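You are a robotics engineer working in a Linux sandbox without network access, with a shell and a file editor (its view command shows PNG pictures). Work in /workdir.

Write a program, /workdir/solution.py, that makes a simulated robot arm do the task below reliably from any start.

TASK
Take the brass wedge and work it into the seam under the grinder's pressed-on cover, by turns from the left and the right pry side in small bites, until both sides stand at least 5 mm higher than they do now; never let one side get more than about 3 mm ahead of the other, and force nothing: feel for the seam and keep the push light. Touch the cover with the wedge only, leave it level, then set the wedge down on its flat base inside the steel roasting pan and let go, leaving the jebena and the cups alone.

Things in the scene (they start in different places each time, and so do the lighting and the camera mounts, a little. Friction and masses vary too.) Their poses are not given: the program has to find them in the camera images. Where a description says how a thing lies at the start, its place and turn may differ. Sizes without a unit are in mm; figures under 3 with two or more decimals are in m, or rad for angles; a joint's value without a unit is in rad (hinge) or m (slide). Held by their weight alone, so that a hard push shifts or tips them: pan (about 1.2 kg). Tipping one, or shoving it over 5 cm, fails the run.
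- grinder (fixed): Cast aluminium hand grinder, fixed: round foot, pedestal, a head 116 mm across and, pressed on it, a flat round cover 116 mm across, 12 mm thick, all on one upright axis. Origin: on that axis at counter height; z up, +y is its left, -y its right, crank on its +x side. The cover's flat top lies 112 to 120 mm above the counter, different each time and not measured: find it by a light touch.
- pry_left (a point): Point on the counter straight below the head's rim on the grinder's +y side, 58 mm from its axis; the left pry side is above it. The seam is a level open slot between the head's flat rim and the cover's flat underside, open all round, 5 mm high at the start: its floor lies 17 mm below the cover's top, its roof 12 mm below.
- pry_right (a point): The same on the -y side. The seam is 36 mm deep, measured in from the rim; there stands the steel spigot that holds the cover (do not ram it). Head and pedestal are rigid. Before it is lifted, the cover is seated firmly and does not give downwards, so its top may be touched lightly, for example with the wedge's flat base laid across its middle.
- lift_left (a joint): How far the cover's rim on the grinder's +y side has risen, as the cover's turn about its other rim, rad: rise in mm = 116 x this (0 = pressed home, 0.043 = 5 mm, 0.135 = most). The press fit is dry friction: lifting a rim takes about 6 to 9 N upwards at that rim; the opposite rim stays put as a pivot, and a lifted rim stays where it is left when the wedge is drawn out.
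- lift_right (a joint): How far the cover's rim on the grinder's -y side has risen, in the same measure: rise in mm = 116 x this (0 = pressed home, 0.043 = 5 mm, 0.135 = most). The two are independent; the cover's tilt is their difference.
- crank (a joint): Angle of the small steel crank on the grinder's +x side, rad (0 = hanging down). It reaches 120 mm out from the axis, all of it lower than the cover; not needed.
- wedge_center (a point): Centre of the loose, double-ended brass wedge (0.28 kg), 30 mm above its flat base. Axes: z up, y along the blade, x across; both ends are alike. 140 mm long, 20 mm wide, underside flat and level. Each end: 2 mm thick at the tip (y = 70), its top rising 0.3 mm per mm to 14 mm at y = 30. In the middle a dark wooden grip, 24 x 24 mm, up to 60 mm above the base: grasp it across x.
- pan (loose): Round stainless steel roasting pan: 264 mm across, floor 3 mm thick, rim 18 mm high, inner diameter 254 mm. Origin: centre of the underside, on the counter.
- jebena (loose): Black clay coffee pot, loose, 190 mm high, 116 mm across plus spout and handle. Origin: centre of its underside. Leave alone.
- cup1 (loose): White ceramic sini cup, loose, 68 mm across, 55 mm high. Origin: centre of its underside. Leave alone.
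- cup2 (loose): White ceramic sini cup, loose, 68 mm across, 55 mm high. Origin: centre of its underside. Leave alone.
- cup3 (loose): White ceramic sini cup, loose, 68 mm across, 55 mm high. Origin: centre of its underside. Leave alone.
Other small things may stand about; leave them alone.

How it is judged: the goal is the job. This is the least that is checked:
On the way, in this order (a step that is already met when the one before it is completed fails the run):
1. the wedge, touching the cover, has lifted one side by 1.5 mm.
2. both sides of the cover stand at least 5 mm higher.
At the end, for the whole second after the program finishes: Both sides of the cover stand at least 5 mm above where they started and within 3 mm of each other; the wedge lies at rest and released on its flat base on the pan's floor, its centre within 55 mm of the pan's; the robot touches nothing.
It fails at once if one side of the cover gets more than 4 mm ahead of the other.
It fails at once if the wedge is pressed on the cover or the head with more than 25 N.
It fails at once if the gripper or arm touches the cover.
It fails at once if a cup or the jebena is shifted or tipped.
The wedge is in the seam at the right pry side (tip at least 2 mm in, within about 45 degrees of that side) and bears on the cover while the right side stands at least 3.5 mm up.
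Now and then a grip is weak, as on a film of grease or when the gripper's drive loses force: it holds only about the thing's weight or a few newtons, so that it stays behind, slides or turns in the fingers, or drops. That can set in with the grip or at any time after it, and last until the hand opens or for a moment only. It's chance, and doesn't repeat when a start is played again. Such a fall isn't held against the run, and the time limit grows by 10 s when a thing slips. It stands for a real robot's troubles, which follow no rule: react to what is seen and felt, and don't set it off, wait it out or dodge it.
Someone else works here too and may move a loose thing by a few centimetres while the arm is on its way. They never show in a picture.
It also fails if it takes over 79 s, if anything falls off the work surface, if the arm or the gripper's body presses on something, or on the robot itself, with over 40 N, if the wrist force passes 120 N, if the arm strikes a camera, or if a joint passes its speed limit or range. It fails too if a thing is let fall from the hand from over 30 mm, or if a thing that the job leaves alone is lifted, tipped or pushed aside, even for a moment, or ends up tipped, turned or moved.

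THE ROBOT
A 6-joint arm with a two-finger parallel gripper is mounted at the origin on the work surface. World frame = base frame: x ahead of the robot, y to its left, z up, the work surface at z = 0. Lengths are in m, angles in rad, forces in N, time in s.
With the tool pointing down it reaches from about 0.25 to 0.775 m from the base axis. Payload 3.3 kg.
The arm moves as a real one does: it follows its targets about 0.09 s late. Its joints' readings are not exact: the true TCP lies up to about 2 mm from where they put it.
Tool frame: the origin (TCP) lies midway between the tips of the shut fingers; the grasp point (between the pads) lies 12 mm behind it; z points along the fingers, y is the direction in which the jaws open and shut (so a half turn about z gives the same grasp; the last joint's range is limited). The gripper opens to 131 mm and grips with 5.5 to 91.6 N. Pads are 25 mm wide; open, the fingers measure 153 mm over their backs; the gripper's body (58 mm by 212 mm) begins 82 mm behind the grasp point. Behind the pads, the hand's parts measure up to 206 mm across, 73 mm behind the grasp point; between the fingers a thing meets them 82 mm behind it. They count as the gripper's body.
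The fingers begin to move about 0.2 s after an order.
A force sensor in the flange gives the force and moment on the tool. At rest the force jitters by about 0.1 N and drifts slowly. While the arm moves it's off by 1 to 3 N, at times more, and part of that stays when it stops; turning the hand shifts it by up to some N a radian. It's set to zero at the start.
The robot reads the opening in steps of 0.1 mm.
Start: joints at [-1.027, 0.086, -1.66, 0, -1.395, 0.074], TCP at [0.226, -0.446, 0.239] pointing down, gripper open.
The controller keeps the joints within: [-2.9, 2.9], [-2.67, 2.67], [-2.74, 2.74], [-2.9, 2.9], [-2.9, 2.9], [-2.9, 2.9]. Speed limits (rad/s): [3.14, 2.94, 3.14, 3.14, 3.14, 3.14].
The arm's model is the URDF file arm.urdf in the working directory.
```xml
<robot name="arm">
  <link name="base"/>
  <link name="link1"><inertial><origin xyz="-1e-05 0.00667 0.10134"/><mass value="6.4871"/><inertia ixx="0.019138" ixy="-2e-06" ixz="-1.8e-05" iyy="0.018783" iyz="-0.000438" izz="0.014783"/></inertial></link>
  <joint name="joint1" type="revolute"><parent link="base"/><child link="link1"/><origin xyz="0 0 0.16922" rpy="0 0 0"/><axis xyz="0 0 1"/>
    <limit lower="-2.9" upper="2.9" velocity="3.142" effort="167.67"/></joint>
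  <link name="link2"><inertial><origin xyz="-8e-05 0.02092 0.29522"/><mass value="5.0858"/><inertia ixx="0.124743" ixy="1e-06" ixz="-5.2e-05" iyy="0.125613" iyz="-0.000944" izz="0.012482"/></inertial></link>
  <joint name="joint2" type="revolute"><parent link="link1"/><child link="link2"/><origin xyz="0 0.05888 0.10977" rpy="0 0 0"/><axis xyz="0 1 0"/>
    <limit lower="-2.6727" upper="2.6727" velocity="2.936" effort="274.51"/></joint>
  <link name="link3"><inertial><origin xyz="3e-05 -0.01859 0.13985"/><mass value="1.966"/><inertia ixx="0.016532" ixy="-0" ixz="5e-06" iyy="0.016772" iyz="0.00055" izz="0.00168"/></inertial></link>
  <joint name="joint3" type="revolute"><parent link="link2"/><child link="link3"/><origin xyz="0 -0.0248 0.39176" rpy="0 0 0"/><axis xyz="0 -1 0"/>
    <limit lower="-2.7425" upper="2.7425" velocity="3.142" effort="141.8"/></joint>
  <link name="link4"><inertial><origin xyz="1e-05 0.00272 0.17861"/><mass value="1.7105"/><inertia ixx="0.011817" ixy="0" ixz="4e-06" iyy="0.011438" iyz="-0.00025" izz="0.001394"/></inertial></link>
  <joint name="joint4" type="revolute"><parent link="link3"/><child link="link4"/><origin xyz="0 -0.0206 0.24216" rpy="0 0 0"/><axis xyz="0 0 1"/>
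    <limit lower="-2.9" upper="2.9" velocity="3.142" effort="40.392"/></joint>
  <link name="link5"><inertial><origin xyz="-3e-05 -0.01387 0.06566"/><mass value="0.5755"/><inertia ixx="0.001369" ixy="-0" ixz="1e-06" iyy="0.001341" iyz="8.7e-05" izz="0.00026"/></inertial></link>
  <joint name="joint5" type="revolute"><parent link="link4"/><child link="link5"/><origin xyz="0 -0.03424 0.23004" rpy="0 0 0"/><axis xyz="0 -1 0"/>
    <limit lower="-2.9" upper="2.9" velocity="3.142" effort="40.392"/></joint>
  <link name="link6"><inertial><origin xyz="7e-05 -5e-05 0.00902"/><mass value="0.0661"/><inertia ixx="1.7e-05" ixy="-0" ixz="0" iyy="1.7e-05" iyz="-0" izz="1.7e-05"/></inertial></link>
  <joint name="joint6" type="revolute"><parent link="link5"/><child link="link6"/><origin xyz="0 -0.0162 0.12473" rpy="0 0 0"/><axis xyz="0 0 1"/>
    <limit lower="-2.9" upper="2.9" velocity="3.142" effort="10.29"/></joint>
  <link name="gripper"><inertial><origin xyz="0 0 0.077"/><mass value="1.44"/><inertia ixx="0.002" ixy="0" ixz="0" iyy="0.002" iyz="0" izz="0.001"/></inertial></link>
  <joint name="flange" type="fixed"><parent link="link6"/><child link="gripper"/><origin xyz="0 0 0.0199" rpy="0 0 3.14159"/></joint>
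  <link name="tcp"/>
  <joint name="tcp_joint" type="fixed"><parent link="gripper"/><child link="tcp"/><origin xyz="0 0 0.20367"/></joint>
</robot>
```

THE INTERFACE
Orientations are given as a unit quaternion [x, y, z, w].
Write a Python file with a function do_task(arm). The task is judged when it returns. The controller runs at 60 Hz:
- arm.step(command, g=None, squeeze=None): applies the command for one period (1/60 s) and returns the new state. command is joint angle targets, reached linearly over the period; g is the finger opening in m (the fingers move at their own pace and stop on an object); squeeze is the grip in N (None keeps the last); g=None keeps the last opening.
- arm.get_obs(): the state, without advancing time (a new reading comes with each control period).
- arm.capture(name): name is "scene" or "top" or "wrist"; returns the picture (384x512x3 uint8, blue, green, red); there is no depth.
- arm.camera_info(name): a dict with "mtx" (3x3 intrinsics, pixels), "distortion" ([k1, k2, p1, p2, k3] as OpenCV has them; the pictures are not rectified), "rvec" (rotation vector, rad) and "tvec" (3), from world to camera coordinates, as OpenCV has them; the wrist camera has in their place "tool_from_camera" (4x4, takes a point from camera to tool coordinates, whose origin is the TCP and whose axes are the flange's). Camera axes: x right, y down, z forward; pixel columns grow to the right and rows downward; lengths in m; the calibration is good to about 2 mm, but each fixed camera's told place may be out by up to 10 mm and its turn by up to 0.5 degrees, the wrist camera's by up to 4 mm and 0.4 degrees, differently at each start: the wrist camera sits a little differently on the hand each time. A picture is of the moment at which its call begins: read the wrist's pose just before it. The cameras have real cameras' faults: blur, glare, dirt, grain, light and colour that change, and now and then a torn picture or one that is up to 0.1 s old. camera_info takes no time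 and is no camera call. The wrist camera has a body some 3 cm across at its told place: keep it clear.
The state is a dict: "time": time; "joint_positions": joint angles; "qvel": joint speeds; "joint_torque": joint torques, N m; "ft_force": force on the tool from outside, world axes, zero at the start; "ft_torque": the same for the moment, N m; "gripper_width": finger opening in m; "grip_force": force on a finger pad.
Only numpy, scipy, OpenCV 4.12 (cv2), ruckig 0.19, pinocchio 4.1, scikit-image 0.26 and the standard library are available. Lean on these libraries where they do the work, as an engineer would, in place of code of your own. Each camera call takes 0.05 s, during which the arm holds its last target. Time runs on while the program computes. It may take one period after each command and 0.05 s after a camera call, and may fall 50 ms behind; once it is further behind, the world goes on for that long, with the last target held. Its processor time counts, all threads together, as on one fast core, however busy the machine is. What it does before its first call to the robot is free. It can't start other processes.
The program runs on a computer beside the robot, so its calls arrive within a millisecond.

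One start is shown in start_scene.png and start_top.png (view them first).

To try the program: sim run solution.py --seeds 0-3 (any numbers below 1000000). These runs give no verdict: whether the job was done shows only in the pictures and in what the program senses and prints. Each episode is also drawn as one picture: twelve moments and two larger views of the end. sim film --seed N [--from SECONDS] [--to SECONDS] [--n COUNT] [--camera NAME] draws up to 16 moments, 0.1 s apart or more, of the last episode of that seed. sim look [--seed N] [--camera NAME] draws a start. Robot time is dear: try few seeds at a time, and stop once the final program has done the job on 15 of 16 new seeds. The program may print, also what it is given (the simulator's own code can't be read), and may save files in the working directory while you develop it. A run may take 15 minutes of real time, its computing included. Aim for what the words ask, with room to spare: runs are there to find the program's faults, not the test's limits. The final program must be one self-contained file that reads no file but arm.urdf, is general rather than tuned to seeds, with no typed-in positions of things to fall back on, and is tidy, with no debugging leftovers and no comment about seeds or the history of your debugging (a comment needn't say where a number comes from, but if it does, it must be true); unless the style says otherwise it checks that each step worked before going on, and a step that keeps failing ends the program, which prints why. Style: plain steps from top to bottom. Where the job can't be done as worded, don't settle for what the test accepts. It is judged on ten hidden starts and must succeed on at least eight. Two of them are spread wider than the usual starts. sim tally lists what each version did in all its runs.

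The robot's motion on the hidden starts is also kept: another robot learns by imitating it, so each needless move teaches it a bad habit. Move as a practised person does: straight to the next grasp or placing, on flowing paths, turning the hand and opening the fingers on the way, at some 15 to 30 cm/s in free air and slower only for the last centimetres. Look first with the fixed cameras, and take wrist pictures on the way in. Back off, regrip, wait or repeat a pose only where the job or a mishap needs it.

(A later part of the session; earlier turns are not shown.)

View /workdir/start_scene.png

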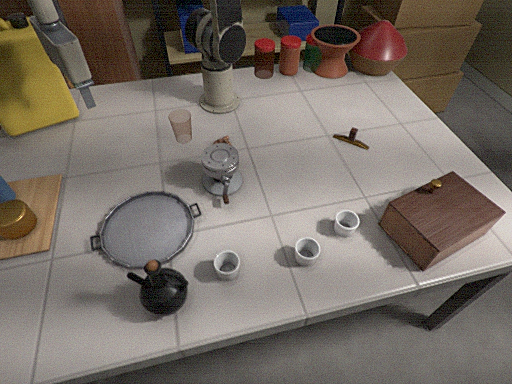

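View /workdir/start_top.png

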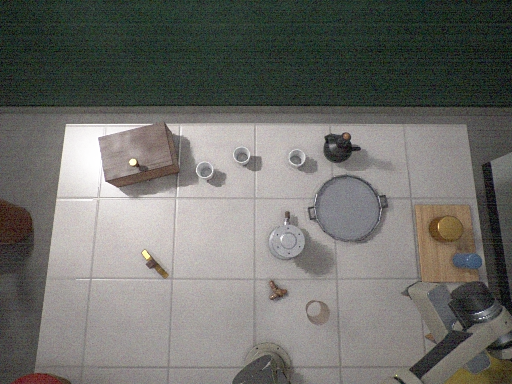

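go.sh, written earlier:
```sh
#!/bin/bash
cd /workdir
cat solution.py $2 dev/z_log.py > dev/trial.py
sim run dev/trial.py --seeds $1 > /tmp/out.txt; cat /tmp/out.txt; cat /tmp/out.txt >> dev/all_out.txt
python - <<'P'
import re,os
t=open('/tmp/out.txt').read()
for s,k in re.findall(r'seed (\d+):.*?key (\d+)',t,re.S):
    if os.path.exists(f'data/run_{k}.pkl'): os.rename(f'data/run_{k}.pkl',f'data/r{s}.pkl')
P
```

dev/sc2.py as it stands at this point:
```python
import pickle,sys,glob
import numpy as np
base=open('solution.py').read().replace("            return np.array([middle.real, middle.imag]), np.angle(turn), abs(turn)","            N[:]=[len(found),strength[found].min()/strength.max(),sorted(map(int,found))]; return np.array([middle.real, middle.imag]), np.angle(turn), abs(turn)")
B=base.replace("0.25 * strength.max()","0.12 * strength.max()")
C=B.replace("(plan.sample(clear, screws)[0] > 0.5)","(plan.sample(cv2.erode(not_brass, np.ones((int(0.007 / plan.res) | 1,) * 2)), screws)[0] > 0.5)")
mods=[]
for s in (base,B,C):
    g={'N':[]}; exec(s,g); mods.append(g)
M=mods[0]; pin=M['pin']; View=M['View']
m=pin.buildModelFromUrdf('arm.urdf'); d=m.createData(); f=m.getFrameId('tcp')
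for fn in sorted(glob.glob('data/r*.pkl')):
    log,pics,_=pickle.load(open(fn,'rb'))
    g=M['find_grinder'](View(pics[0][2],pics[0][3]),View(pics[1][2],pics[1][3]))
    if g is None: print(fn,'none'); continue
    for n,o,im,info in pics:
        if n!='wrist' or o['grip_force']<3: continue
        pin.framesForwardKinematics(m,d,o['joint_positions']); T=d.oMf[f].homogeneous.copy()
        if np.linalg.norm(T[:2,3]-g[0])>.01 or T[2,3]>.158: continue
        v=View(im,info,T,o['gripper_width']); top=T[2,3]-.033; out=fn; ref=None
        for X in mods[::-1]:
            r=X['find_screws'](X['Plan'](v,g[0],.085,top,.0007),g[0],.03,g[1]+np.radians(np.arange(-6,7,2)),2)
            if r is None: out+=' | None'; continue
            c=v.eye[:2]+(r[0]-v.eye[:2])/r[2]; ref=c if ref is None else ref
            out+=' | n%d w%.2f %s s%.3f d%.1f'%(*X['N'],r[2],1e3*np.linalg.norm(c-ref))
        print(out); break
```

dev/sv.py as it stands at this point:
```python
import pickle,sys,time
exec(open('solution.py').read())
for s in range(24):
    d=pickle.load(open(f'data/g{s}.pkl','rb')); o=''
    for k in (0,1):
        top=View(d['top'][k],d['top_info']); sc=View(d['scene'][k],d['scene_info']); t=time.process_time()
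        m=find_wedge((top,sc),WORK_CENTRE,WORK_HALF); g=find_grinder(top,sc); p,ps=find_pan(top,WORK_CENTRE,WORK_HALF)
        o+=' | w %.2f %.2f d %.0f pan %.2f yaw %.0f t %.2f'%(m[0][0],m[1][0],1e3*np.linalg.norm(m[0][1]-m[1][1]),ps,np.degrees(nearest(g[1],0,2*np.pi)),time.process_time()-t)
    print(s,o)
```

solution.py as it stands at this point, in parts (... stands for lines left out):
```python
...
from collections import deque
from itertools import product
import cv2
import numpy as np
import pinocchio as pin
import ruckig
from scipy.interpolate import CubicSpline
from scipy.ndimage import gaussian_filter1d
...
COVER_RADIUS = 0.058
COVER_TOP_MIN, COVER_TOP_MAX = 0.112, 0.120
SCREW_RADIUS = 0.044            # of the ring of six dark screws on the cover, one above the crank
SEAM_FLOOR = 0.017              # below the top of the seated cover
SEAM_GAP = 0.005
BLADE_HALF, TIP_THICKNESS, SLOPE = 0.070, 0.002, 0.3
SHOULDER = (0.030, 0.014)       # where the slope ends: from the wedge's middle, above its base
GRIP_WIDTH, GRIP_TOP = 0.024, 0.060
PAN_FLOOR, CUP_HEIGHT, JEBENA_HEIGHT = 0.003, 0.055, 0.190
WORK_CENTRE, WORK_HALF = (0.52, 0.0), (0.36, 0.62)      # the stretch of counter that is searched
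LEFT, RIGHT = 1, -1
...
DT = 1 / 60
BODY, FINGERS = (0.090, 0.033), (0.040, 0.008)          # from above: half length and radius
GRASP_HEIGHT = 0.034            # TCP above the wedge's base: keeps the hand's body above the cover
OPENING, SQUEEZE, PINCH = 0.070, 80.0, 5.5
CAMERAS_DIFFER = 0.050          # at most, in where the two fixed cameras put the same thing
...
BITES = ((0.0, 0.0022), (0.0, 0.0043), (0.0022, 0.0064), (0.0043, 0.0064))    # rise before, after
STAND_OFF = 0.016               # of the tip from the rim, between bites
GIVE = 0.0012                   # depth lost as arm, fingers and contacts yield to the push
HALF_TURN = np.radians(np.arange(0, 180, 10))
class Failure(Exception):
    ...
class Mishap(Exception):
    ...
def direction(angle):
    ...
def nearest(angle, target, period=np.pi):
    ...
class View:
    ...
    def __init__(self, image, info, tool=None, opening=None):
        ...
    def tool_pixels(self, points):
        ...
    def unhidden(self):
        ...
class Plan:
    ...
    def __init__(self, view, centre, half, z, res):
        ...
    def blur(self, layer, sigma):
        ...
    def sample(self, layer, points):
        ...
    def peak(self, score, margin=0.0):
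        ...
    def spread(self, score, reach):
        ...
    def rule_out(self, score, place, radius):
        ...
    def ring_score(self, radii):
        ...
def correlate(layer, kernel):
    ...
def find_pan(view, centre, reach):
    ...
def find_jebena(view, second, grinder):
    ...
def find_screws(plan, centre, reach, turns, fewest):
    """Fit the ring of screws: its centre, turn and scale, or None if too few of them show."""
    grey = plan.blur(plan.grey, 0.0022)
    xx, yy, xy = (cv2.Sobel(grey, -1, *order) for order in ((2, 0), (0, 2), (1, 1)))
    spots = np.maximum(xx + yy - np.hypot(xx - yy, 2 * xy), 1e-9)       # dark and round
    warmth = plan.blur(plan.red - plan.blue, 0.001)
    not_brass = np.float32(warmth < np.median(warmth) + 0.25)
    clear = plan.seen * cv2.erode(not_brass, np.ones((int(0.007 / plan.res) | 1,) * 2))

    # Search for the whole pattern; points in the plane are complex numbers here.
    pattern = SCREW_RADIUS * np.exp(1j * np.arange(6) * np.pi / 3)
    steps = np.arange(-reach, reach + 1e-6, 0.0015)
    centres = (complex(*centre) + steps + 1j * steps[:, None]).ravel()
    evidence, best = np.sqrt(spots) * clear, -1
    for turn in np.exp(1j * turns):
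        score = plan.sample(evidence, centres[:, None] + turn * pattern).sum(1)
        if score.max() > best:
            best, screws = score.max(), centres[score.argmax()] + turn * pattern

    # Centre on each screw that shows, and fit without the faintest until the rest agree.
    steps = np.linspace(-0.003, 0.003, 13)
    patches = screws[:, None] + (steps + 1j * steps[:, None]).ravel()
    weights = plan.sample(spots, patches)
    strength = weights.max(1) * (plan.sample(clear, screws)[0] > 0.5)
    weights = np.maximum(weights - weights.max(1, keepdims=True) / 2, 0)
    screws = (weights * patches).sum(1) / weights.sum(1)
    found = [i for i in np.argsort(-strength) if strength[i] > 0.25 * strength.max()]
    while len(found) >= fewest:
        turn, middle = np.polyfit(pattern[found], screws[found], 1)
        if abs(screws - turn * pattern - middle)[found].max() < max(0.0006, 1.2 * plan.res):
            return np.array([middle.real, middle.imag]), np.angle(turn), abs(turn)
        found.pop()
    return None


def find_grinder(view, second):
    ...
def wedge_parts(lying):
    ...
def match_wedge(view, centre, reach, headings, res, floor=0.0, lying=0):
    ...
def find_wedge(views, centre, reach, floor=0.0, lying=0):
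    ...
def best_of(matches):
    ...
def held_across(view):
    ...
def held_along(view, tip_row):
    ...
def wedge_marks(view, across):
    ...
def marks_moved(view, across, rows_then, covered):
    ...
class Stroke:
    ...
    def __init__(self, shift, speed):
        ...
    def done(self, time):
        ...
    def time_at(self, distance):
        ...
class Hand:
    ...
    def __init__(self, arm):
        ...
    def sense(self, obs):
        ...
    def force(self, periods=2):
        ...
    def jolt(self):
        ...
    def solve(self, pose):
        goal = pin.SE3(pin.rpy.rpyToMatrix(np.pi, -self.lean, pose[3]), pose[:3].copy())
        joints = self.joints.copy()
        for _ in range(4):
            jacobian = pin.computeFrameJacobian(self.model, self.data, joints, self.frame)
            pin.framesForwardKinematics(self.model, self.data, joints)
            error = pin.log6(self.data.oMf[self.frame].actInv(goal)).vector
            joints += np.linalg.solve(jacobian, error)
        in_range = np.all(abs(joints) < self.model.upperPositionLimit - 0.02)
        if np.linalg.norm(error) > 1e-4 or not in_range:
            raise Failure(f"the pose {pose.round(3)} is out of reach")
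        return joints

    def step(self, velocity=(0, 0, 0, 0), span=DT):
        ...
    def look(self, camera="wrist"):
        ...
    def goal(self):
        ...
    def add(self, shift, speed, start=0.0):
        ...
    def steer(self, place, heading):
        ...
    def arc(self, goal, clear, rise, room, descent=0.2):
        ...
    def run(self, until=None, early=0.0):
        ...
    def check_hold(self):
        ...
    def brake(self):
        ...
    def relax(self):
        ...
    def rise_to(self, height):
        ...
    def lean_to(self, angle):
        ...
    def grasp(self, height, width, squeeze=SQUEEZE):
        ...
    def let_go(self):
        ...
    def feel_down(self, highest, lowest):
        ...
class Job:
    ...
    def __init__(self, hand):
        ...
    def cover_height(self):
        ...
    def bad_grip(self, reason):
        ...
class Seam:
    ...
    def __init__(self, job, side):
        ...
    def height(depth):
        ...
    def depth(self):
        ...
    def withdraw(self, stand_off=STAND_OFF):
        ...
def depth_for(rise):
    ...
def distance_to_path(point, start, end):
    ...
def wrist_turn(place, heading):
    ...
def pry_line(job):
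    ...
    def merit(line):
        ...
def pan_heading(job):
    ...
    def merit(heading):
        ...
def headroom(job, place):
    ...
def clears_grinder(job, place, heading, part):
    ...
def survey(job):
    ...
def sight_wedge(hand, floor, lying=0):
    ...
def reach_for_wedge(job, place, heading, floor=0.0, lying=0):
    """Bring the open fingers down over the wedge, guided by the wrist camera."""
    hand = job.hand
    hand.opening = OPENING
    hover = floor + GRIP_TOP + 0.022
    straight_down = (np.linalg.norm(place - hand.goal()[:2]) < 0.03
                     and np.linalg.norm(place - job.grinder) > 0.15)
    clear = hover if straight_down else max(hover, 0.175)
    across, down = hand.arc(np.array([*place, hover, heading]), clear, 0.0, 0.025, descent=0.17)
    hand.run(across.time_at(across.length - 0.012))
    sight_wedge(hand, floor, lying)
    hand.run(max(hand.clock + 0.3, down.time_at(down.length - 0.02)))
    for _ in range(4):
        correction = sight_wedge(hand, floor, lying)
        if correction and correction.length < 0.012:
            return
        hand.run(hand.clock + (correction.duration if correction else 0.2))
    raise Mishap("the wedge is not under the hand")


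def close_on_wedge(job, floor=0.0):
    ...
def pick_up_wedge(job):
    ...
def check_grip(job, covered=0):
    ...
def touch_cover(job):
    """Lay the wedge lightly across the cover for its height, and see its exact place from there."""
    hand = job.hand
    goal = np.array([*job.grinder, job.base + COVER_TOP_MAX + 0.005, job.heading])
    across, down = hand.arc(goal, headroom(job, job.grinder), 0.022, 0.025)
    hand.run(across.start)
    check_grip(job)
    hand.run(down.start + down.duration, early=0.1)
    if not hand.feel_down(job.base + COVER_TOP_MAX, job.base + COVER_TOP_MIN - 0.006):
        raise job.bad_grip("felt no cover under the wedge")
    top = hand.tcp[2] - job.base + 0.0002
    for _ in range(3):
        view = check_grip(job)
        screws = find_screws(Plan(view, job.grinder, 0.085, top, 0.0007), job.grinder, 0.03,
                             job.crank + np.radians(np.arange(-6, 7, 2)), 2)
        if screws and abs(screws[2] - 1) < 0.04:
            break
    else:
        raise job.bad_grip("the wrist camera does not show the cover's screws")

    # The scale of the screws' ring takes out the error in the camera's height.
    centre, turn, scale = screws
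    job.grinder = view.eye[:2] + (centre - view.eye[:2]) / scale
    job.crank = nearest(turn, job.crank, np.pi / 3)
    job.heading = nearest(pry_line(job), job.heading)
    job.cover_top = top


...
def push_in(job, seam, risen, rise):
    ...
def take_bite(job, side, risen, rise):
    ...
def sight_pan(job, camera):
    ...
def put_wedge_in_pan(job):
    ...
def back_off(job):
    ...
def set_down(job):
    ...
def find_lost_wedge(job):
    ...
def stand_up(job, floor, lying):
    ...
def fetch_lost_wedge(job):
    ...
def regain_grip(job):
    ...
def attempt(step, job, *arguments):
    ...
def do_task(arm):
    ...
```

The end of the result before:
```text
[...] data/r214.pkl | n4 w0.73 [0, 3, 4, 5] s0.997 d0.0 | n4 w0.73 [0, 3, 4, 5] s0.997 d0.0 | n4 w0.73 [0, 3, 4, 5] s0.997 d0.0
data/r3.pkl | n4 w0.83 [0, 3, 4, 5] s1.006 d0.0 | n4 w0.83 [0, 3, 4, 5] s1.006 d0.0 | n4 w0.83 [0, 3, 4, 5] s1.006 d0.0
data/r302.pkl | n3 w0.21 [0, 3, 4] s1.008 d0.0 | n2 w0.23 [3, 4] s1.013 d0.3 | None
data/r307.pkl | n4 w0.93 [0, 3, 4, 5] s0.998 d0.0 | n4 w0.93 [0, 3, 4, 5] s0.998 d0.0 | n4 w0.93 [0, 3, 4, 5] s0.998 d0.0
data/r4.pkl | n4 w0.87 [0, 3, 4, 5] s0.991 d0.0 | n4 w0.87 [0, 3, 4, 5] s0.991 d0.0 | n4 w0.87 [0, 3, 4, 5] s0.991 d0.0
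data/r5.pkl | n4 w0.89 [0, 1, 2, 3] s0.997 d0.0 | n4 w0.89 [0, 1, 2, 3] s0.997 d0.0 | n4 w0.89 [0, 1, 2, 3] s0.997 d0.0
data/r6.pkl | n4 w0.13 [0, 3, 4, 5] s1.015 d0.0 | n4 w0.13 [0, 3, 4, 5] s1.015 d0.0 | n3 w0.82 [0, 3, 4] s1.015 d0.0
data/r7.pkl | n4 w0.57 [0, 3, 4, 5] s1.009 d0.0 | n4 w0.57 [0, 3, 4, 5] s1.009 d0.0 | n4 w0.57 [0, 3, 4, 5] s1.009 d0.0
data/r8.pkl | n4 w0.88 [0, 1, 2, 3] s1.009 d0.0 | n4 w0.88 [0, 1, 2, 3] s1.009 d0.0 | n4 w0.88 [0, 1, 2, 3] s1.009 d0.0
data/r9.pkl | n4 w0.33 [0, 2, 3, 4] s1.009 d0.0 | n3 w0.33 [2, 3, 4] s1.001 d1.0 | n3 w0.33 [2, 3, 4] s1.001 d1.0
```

```bash
cd /workdir && python - <<'P'
s=open('solution.py').read()
s=s.replace('''    clear = plan.seen * cv2.erode(not_brass, np.ones((int(0.007 / plan.res) | 1,) * 2))''','''    clear = cv2.erode(not_brass, np.ones((int(0.007 / plan.res) | 1,) * 2))''')
s=s.replace("evidence, best = np.sqrt(spots) * clear, -1","evidence, best = np.sqrt(spots) * clear * plan.seen, -1")
s=s.replace("0.25 * strength.max()","0.12 * strength.max()")
s=s.replace('''    for _ in range(3):
        view = check_grip(job)
''','''    for _ in range(4):
        view = check_grip(job)
''')
s=s.replace('''np.arange(-6, 7, 2)), 2)
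        if screws and abs(screws[2] - 1) < 0.04:
            break
''','''np.arange(-6, 7, 2)), 3)
        if screws and abs(screws[2] - 1) < 0.04:
            break
        print("Too few of the cover's screws show; looking from further back")
        hand.rise_to(job.base + top + 0.008)
        hand.add((*(-0.02 * direction(job.heading)), 0, 0), 0.1, hand.clock + 0.2)
        hand.run()
''')
open('solution.py','w').write(s)
P
cat > dev/sv8.py <<'E'
import pickle,sys,time,os,collections
exec(open('solution.py').read())
C=collections.Counter()
for s in list(range(24))+[110]+list(range(200,224)):
    d=pickle.load(open(f'data/g{s}.pkl','rb'))
    for k in (0,1):
        top=View(d['top'][k],d['top_info']); sc=View(d['scene'][k],d['scene_info'])
        z=.116;c=(COVER_RADIUS,.025); g=find_grinder(top,sc)
        plan, second = (Plan(view, WORK_CENTRE, WORK_HALF, z, 0.003) for view in (top, sc))
        R=plan.ring_score(c)+second.spread(second.ring_score(c),CAMERAS_DIFFER)
        C['yaw ok',abs(nearest(g[1],0,2*np.pi))<.32]+=1
        for i in range(5):
            pl,q=plan.peak(R); P=Plan(top,pl,.08,z,.0012); n=0
            for f in (6,5,4,3):
                r=find_screws(P,pl,.009,HALF_TURN/3,f)
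                if r and abs(r[2]-1)<.03: n=f; break
            C['true' if np.linalg.norm(pl-g[0])<.01 else 'false',n]+=1; plan.rule_out(R,pl,.024)
print(sorted(C.items(),key=str))
E
python dev/sv8.py
cat > dev/y_tmp2.py <<'E'

_fs = find_screws; CALLS = [0]
def find_screws(plan, centre, reach, turns, fewest):
    r = _fs(plan, centre, reach, turns, fewest)
    if fewest == 3:
        CALLS[0] += 1; print('SCREWS', r)
        if CALLS[0] <= 2: return None
    return r
E
cat dev/y_measure.py >> dev/y_tmp2.py; dev/go.sh 302 dev/y_tmp2.py
```

```text
[(('false', 0), 303), (('false', 3), 75), (('false', 4), 13), (('false', 5), 1), (('true', 6), 98), (('yaw ok', np.True_), 98)]
seed 302: ran (41.38 s, 0.24 s of it while the program computed)
  peaks (forces smoothed over 0.04 s; joint_speed as a share of its limit): {'wrist_N': 10.37, 'joint_speed': 0.23}; upsets: ['wedge was moved 35 mm at 3.4 s']
  printed:
    SCREWS (array([ 0.5689, -0.0093]), np.float64(0.0442082053987097), np.float64(1.0052165473529175))
    Too few of the cover's screws show; looking from further back
    SCREWS (array([ 0.5691, -0.0094]), np.float64(0.043531183963265496), np.float64(1.0030936398513448))
    Too few of the cover's screws show; looking from further back
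    SCREWS (array([ 0.5694, -0.0094]), np.float64(0.03996042228452859), np.float64(1.0015002991963595))
    Left side up 2.2 mm: the cover bore on the wedge from 9.5 to 18.6 mm in, push up to 6.0 N
    Right side up 4.3 mm: the cover bore on the wedge from 10.1 to 25.7 mm in, push up to 5.9 N
    Left side up 6.4 mm: the cover bore on the wedge from 18.6 to 32.5 mm in, push up to 6.0 N
    Right side up 6.4 mm: the cover bore on the wedge from 25.4 to 32.7 mm in, push up to 6.0 N
    MEASURED rise side -1 6.42
    MEASURED rise side 1 6.62
    The wedge stands in the pan, 11 mm from its centre
    key 792949 end 39.9917
seed 302 drawn, picture: /workdir/pics/film_112_302.png
1 run
```

```bash
cd /workdir && awk 'length>100' solution.py; md5sum solution.py && sim run solution.py --seeds 400-403 | tee dev/final3.txt | grep -v drawn && sim run solution.py --seeds 404-407 | tee -a dev/final3.txt | grep -v drawn
```

```text
594391288d023692df6b6111ed733646  solution.py
seed 400: ran (32.35 s, 0.1 s of it while the program computed)
  peaks (forces smoothed over 0.04 s; joint_speed as a share of its limit): {'wrist_N': 7.62, 'joint_speed': 0.32}
  printed:
    Left side up 2.2 mm: the cover bore on the wedge from 9.6 to 18.6 mm in, push up to 6.5 N
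    Right side up 4.3 mm: the cover bore on the wedge from 10.9 to 25.6 mm in, push up to 6.0 N
    Left side up 6.4 mm: the cover bore on the wedge from 18.5 to 32.7 mm in, push up to 6.0 N
    Right side up 6.4 mm: the cover bore on the wedge from 25.3 to 32.6 mm in, push up to 6.1 N
    The wedge stands in the pan, 6 mm from its centre
seed 401: ran (31.32 s, 0.18 s of it while the program computed)
  peaks (forces smoothed over 0.04 s; joint_speed as a share of its limit): {'wrist_N': 9.72, 'joint_speed': 0.22}; upsets: ['wedge was moved 19 mm at 2.0 s']
  printed:
    Right side up 2.2 mm: the cover bore on the wedge from 10.2 to 18.7 mm in, push up to 6.3 N
    Left side up 4.3 mm: the cover bore on the wedge from 10.8 to 25.6 mm in, push up to 6.5 N
    Right side up 6.4 mm: the cover bore on the wedge from 18.4 to 32.7 mm in, push up to 6.2 N
    Left side up 6.4 mm: the cover bore on the wedge from 25.5 to 32.6 mm in, push up to 5.7 N
    The wedge stands in the pan, 4 mm from its centre
seed 402: ran (33.43 s, 0.12 s of it while the program computed)
  peaks (forces smoothed over 0.04 s; joint_speed as a share of its limit): {'wrist_N': 8.49, 'joint_speed': 0.31}; upsets: ['wedge was moved 20 mm at 1.2 s']
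  printed:
    At 3.5 s, in touch_cover: the grip has gone weak
    Right side up 2.2 mm: the cover bore on the wedge from 10.4 to 18.6 mm in, push up to 6.1 N
    Left side up 4.3 mm: the cover bore on the wedge from 10.6 to 25.5 mm in, push up to 6.1 N
    Right side up 6.4 mm: the cover bore on the wedge from 18.6 to 32.7 mm in, push up to 5.3 N
    Left side up 6.4 mm: the cover bore on the wedge from 25.4 to 32.7 mm in, push up to 5.9 N
    The wedge stands in the pan, 13 mm from its centre
seed 403: ran (41.22 s, 0.07 s of it while the program computed)
  peaks (forces smoothed over 0.04 s; joint_speed as a share of its limit): {'wrist_N': 13.48, 'joint_speed': 0.3}; upsets: ['wedge was moved 28 mm at 3.1 s']
  printed:
    At 5.4 s, in touch_cover: the grip has gone weak
    At 9.9 s, in touch_cover: the grip has gone weak
    At 10.1 s, in touch_cover: the wedge has slipped in the fingers
    Left side up 2.2 mm: the cover bore on the wedge from 10.0 to 18.6 mm in, push up to 6.1 N
    Right side up 4.3 mm: the cover bore on the wedge from 10.5 to 25.7 mm in, push up to 6.2 N
    Left side up 6.4 mm: the cover bore on the wedge from 18.5 to 32.7 mm in, push up to 5.8 N
    Right side up 6.4 mm: the cover bore on the wedge from 25.3 to 32.6 mm in, push up to 5.8 N
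    The wedge stands in the pan, 3 mm from its centre
4 run
seed 404: ran (32.6 s, 0.17 s of it while the program computed)
  peaks (forces smoothed over 0.04 s; joint_speed as a share of its limit): {'wrist_N': 15.43, 'joint_speed': 0.28}; upsets: ['wedge was moved 27 mm at 2.9 s']
  printed:
    Left side up 2.2 mm: the cover bore on the wedge from 9.8 to 18.6 mm in, push up to 6.2 N
    Right side up 4.3 mm: the cover bore on the wedge from 11.3 to 25.5 mm in, push up to 6.4 N
    Left side up 6.4 mm: the cover bore on the wedge from 18.7 to 32.6 mm in, push up to 6.2 N
    Right side up 6.4 mm: the cover bore on the wedge from 25.3 to 32.6 mm in, push up to 5.4 N
    The wedge stands in the pan, 7 mm from its centre
seed 405: ran (31.29 s, 0.17 s of it while the program computed)
  peaks (forces smoothed over 0.04 s; joint_speed as a share of its limit): {'wrist_N': 10.95, 'joint_speed': 0.55}
  printed:
    Right side up 2.2 mm: the cover bore on the wedge from 10.9 to 18.7 mm in, push up to 6.1 N
    Left side up 4.3 mm: the cover bore on the wedge from 8.0 to 25.6 mm in, push up to 5.9 N
    Right side up 6.4 mm: the cover bore on the wedge from 18.3 to 32.7 mm in, push up to 6.4 N
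    Left side up 6.4 mm: the cover bore on the wedge from 25.6 to 32.6 mm in, push up to 5.5 N
    The wedge stands in the pan, 4 mm from its centre
seed 406: ran (34.39 s, 0.16 s of it while the program computed)
  peaks (forces smoothed over 0.04 s; joint_speed as a share of its limit): {'wrist_N': 9.32, 'joint_speed': 0.56}
  printed:
    At 5.1 s, in touch_cover: the grip has gone weak
    Left side up 2.2 mm: the cover bore on the wedge from 9.8 to 18.6 mm in, push up to 6.3 N
    Right side up 4.3 mm: the cover bore on the wedge from 9.8 to 25.6 mm in, push up to 7.1 N
    Left side up 6.4 mm: the cover bore on the wedge from 18.3 to 32.7 mm in, push up to 5.9 N
    Right side up 6.4 mm: the cover bore on the wedge from 25.2 to 32.5 mm in, push up to 7.2 N
    The wedge stands in the pan, 3 mm from its centre
seed 407: ran (30.82 s, 0.17 s of it while the program computed)
  peaks (forces smoothed over 0.04 s; joint_speed as a share of its limit): {'wrist_N': 8.21, 'joint_speed': 0.33}
  printed:
    Right side up 2.2 mm: the cover bore on the wedge from 11.0 to 18.5 mm in, push up to 6.1 N
    Left side up 4.3 mm: the cover bore on the wedge from 9.7 to 25.6 mm in, push up to 5.7 N
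    Right side up 6.4 mm: the cover bore on the wedge from 18.5 to 32.7 mm in, push up to 6.4 N
    Left side up 6.4 mm: the cover bore on the wedge from 25.5 to 32.6 mm in, push up to 6.2 N
    The wedge stands in the pan, 12 mm from its centre
4 run
```

```bash
cd /workdir && sim film --seed 403 --from 4.5 --to 14.5 --n 16 --camera wrist; sim run solution.py --seeds 408-411 | tee -a dev/final3.txt | grep -v drawn && sim run solution.py --seeds 412-415 | tee -a dev/final3.txt | grep -v drawn; ls -t pics | grep 403
```

```text
picture: /workdir/pics/part_7_403.png
seed 408: ran (31.32 s, 0.17 s of it while the program computed)
  peaks (forces smoothed over 0.04 s; joint_speed as a share of its limit): {'wrist_N': 12.26, 'joint_speed': 0.44}; upsets: ['wedge was moved 26 mm at 0.7 s']
  printed:
    Right side up 2.2 mm: the cover bore on the wedge from 10.0 to 18.8 mm in, push up to 6.7 N
    Left side up 4.3 mm: the cover bore on the wedge from 10.9 to 25.6 mm in, push up to 5.8 N
    Right side up 6.4 mm: the cover bore on the wedge from 18.4 to 32.7 mm in, push up to 6.1 N
    Left side up 6.4 mm: the cover bore on the wedge from 25.6 to 32.7 mm in, push up to 5.5 N
    The wedge stands in the pan, 22 mm from its centre
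seed 409: ran (35.29 s, 0.19 s of it while the program computed)
  peaks (forces smoothed over 0.04 s; joint_speed as a share of its limit): {'wrist_N': 11.01, 'joint_speed': 0.35}
  printed:
    At 5.9 s, in touch_cover: the grip has gone weak
    Left side up 2.2 mm: the cover bore on the wedge from 10.7 to 18.6 mm in, push up to 4.6 N
    Right side up 4.3 mm: the cover bore on the wedge from 10.2 to 25.8 mm in, push up to 6.2 N
    Left side up 6.4 mm: the cover bore on the wedge from 18.2 to 32.7 mm in, push up to 4.6 N
    Right side up 6.4 mm: the cover bore on the wedge from 25.5 to 32.8 mm in, push up to 5.3 N
    The wedge stands in the pan, 6 mm from its centre
seed 410: ran (33.61 s, 0.07 s of it while the program computed)
  peaks (forces smoothed over 0.04 s; joint_speed as a share of its limit): {'wrist_N': 7.47, 'joint_speed': 0.25}
  printed:
    Left side up 2.2 mm: the cover bore on the wedge from 10.0 to 18.5 mm in, push up to 6.3 N
    Right side up 4.3 mm: the cover bore on the wedge from 10.8 to 25.6 mm in, push up to 6.7 N
    Left side up 6.4 mm: the cover bore on the wedge from 18.6 to 32.7 mm in, push up to 6.0 N
    Right side up 6.4 mm: the cover bore on the wedge from 25.2 to 32.6 mm in, push up to 6.7 N
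    The wedge stands in the pan, 7 mm from its centre
seed 411: ran (34.68 s, 0.17 s of it while the program computed)
  peaks (forces smoothed over 0.04 s; joint_speed as a share of its limit): {'wrist_N': 8.4, 'joint_speed': 0.43}; upsets: ['wedge was moved 29 mm at 3.6 s']
  printed:
    At 5.3 s, in touch_cover: the grip has gone weak
    Left side up 2.2 mm: the cover bore on the wedge from 9.8 to 18.5 mm in, push up to 5.8 N
    Right side up 4.3 mm: the cover bore on the wedge from 10.7 to 25.6 mm in, push up to 6.3 N
    Left side up 6.4 mm: the cover bore on the wedge from 18.7 to 32.7 mm in, push up to 5.3 N
    Right side up 6.4 mm: the cover bore on the wedge from 25.1 to 32.6 mm in, push up to 5.9 N
    The wedge stands in the pan, 7 mm from its centre
4 run
seed 412: ran (35.29 s, 0.09 s of it while the program computed)
  peaks (forces smoothed over 0.04 s; joint_speed as a share of its limit): {'wrist_N': 15.83, 'joint_speed': 0.3}
  printed:
    Left side up 2.2 mm: the cover bore on the wedge from 10.0 to 18.6 mm in, push up to 5.4 N
    Right side up 4.3 mm: the cover bore on the wedge from 12.1 to 25.6 mm in, push up to 5.8 N
    Left side up 6.4 mm: the cover bore on the wedge from 19.2 to 32.7 mm in, push up to 5.3 N
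    Right side up 6.4 mm: the cover bore on the wedge from 25.6 to 32.8 mm in, push up to 5.3 N
    The wedge stands in the pan, 11 mm from its centre
seed 413: ran (31.0 s, 0.22 s of it while the program computed)
  peaks (forces smoothed over 0.04 s; joint_speed as a share of its limit): {'wrist_N': 9.53, 'joint_speed': 0.37}; upsets: ['wedge was moved 29 mm at 1.4 s']
  printed:
    Right side up 2.2 mm: the cover bore on the wedge from 10.9 to 18.7 mm in, push up to 6.9 N
    Left side up 4.3 mm: the cover bore on the wedge from 9.8 to 25.6 mm in, push up to 6.5 N
    Right side up 6.4 mm: the cover bore on the wedge from 18.4 to 32.8 mm in, push up to 6.4 N
    Left side up 6.4 mm: the cover bore on the wedge from 25.5 to 32.6 mm in, push up to 6.6 N
    The wedge stands in the pan, 8 mm from its centre
seed 414: ran (30.59 s, 0.16 s of it while the program computed)
  peaks (forces smoothed over 0.04 s; joint_speed as a share of its limit): {'wrist_N': 10.3, 'joint_speed': 0.38}
  printed:
    Right side up 2.2 mm: the cover bore on the wedge from 10.9 to 18.5 mm in, push up to 6.5 N
    Left side up 4.3 mm: the cover bore on the wedge from 9.7 to 25.6 mm in, push up to 5.5 N
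    Right side up 6.4 mm: the cover bore on the wedge from 18.4 to 32.7 mm in, push up to 6.3 N
    Left side up 6.4 mm: the cover bore on the wedge from 25.3 to 32.5 mm in, push up to 5.7 N
    The wedge stands in the pan, 6 mm from its centre
seed 415: ran (30.02 s, 0.15 s of it while the program computed)
  peaks (forces smoothed over 0.04 s; joint_speed as a share of its limit): {'wrist_N': 11.9, 'joint_speed': 0.31}
  printed:
    Right side up 2.2 mm: the cover bore on the wedge from 10.1 to 18.5 mm in, push up to 5.4 N
    Left side up 4.3 mm: the cover bore on the wedge from 10.6 to 25.6 mm in, push up to 5.4 N
    Right side up 6.4 mm: the cover bore on the wedge from 18.9 to 32.7 mm in, push up to 5.4 N
    Left side up 6.4 mm: the cover bore on the wedge from 25.4 to 32.8 mm in, push up to 5.4 N
    The wedge stands in the pan, 9 mm from its centre
4 run
part_7_403.png
film_116_403.png
```

View /workdir/pics/part_7_403.png

```bash
cd /workdir && python - <<'P'
import cv2,glob,numpy as np
t=[]
for s in range(400,416):
    im=cv2.imread(sorted(glob.glob(f'pics/film_*_{s}.png'))[-1]); c=cv2.resize(im[675:,:600],(400,300),interpolation=cv2.INTER_AREA); cv2.putText(c,str(s),(340,290),0,.8,(0,255,255),2); t.append(c)
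cv2.imwrite('pics/ends.png',np.vstack([np.hstack(t[i:i+4]) for i in range(0,16,4)]))
P
sim tally | tail -5; python - <<'P'
import pickle,glob,numpy as np
for fn in sorted(glob.glob('/workdir/data/r*.pkl')):
    log=pickle.load(open(fn,'rb'))[0]
    t=np.array([l[2]['time'] for l in log]); g=np.array([l[2]['grip_force'] for l in log]); w=np.array([l[2]['gripper_width'] for l in log])
    i=np.argmax(w<.026); j=np.argmax(g>75); k=(t>t[j])&(t<t[j]+3)
    print(fn[14:], 'contact->75N %.2f s'%(t[j]-t[i]), 'min in next 3 s %.1f'%g[k].min())
P
```

View /workdir/pics/ends.png

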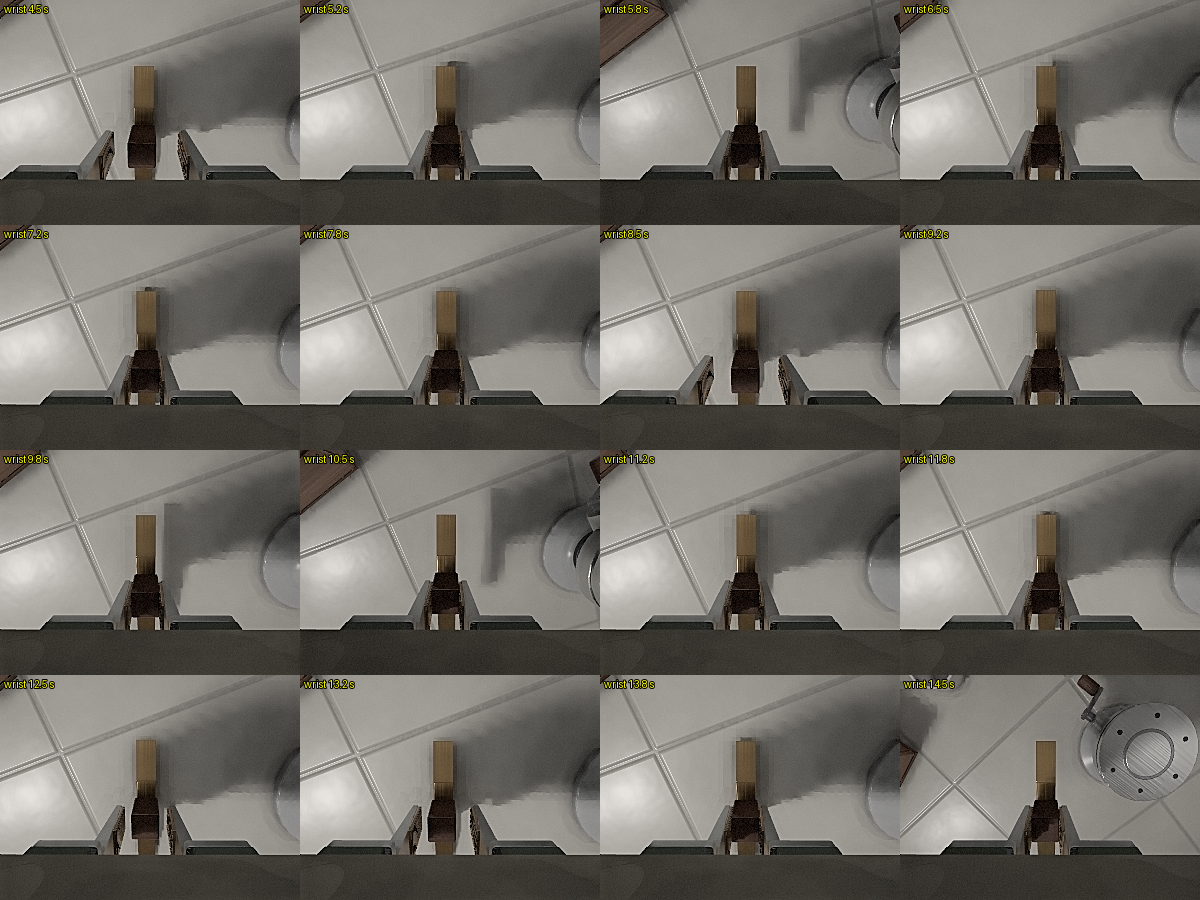

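```text
version 27, dev/trial.py: 1 runs, on seeds 214; peak wrist force 11 N, highest fall 0 mm, largest shift of a thing to be left alone 0 mm
version 28, solution.py: 8 runs, on seeds 300-307; peak wrist force 14 N, highest fall 0 mm, largest shift of a thing to be left alone 0 mm
version 29, dev/trial.py: 2 runs, on seeds 302,307; peak wrist force 11 N, highest fall 0 mm, largest shift of a thing to be left alone 0 mm
version 30, dev/trial.py: 1 runs, on seeds 302; peak wrist force 10 N, highest fall 0 mm, largest shift of a thing to be left alone 0 mm
version 31, solution.py as it stands: 16 runs, on seeds 400-415; peak wrist force 16 N, highest fall 1 mm, largest shift of a thing to be left alone 0 mm
r0.pkl contact->75N 0.02 s min in next 3 s 79.9
r1.pkl contact->75N 0.02 s min in next 3 s 79.8
r10.pkl contact->75N 0.02 s min in next 3 s 79.9
r11.pkl contact->75N 0.02 s min in next 3 s 54.5
r12.pkl contact->75N 0.02 s min in next 3 s 0.0
r13.pkl contact->75N 0.02 s min in next 3 s 79.9
r14.pkl contact->75N 0.02 s min in next 3 s 80.0
r15.pkl contact->75N 0.02 s min in next 3 s 80.0
r16.pkl contact->75N 0.02 s min in next 3 s 79.8
r17.pkl contact->75N 0.02 s min in next 3 s 79.9
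r18.pkl contact->75N 0.02 s min in next 3 s 0.0
r2.pkl contact->75N 0.02 s min in next 3 s 79.9
r20.pkl contact->75N 0.02 s min in next 3 s 79.9
r214.pkl contact->75N 0.02 s min in next 3 s 79.9
r3.pkl contact->75N 0.02 s min in next 3 s 80.0
r302.pkl contact->75N 0.02 s min in next 3 s 79.9
r307.pkl contact->75N 0.02 s min in next 3 s 80.0
r4.pkl contact->75N 0.02 s min in next 3 s 80.0
r5.pkl contact->75N 0.02 s min in next 3 s 79.9
r6.pkl contact->75N 0.02 s min in next 3 s 79.9
r7.pkl contact->75N 0.02 s min in next 3 s 80.0
r8.pkl contact->75N 0.02 s min in next 3 s 79.9
r9.pkl contact->75N 0.02 s min in next 3 s 79.9
```

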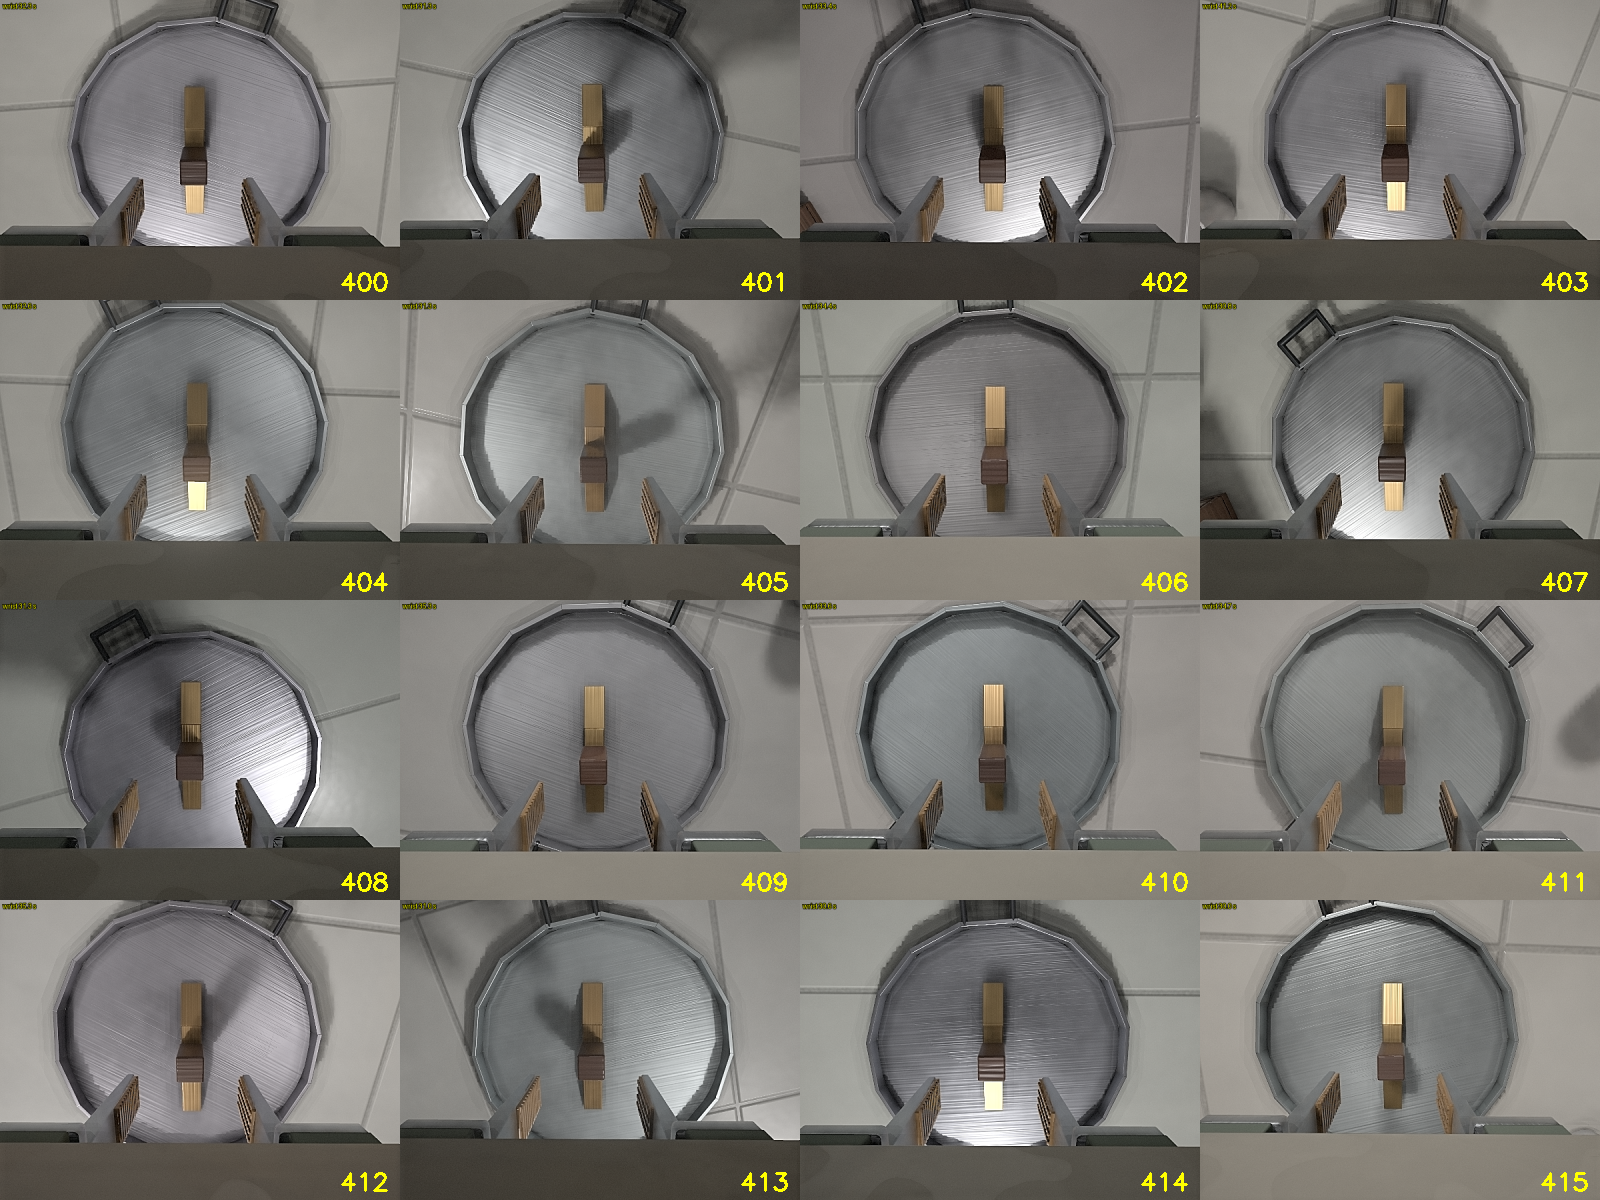

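```bash
cd /workdir && md5sum solution.py && python - <<'P'
import ast,re
s=open('solution.py').read(); t=ast.parse(s)
names=set()
for n in ast.walk(t):
    if isinstance(n,(ast.FunctionDef,ast.ClassDef)): names.add(n.name)
for n in t.body:
    if isinstance(n,ast.Assign): names|={x.id for g in n.targets for x in ast.walk(g) if isinstance(x,ast.Name)}
print('unused:',[n for n in names if len(re.findall(r'\b'+n+r'\b',s))<2])
print('leftovers:',re.findall(r'(?i)seed|dbg|debug|todo|open\(|pickle',s), 'lines',s.count('\n'))
P
grep -c "stands in the pan" dev/final3.txt; grep -c "was moved" dev/final3.txt; grep -o "push up to [0-9.]*" dev/final3.txt | sort | sed -n '1p;$p'
```

```text
594391288d023692df6b6111ed733646  solution.py
unused: ['do_task']
leftovers: [] lines 1081
16
7
push up to 4.6
push up to 7.2
```

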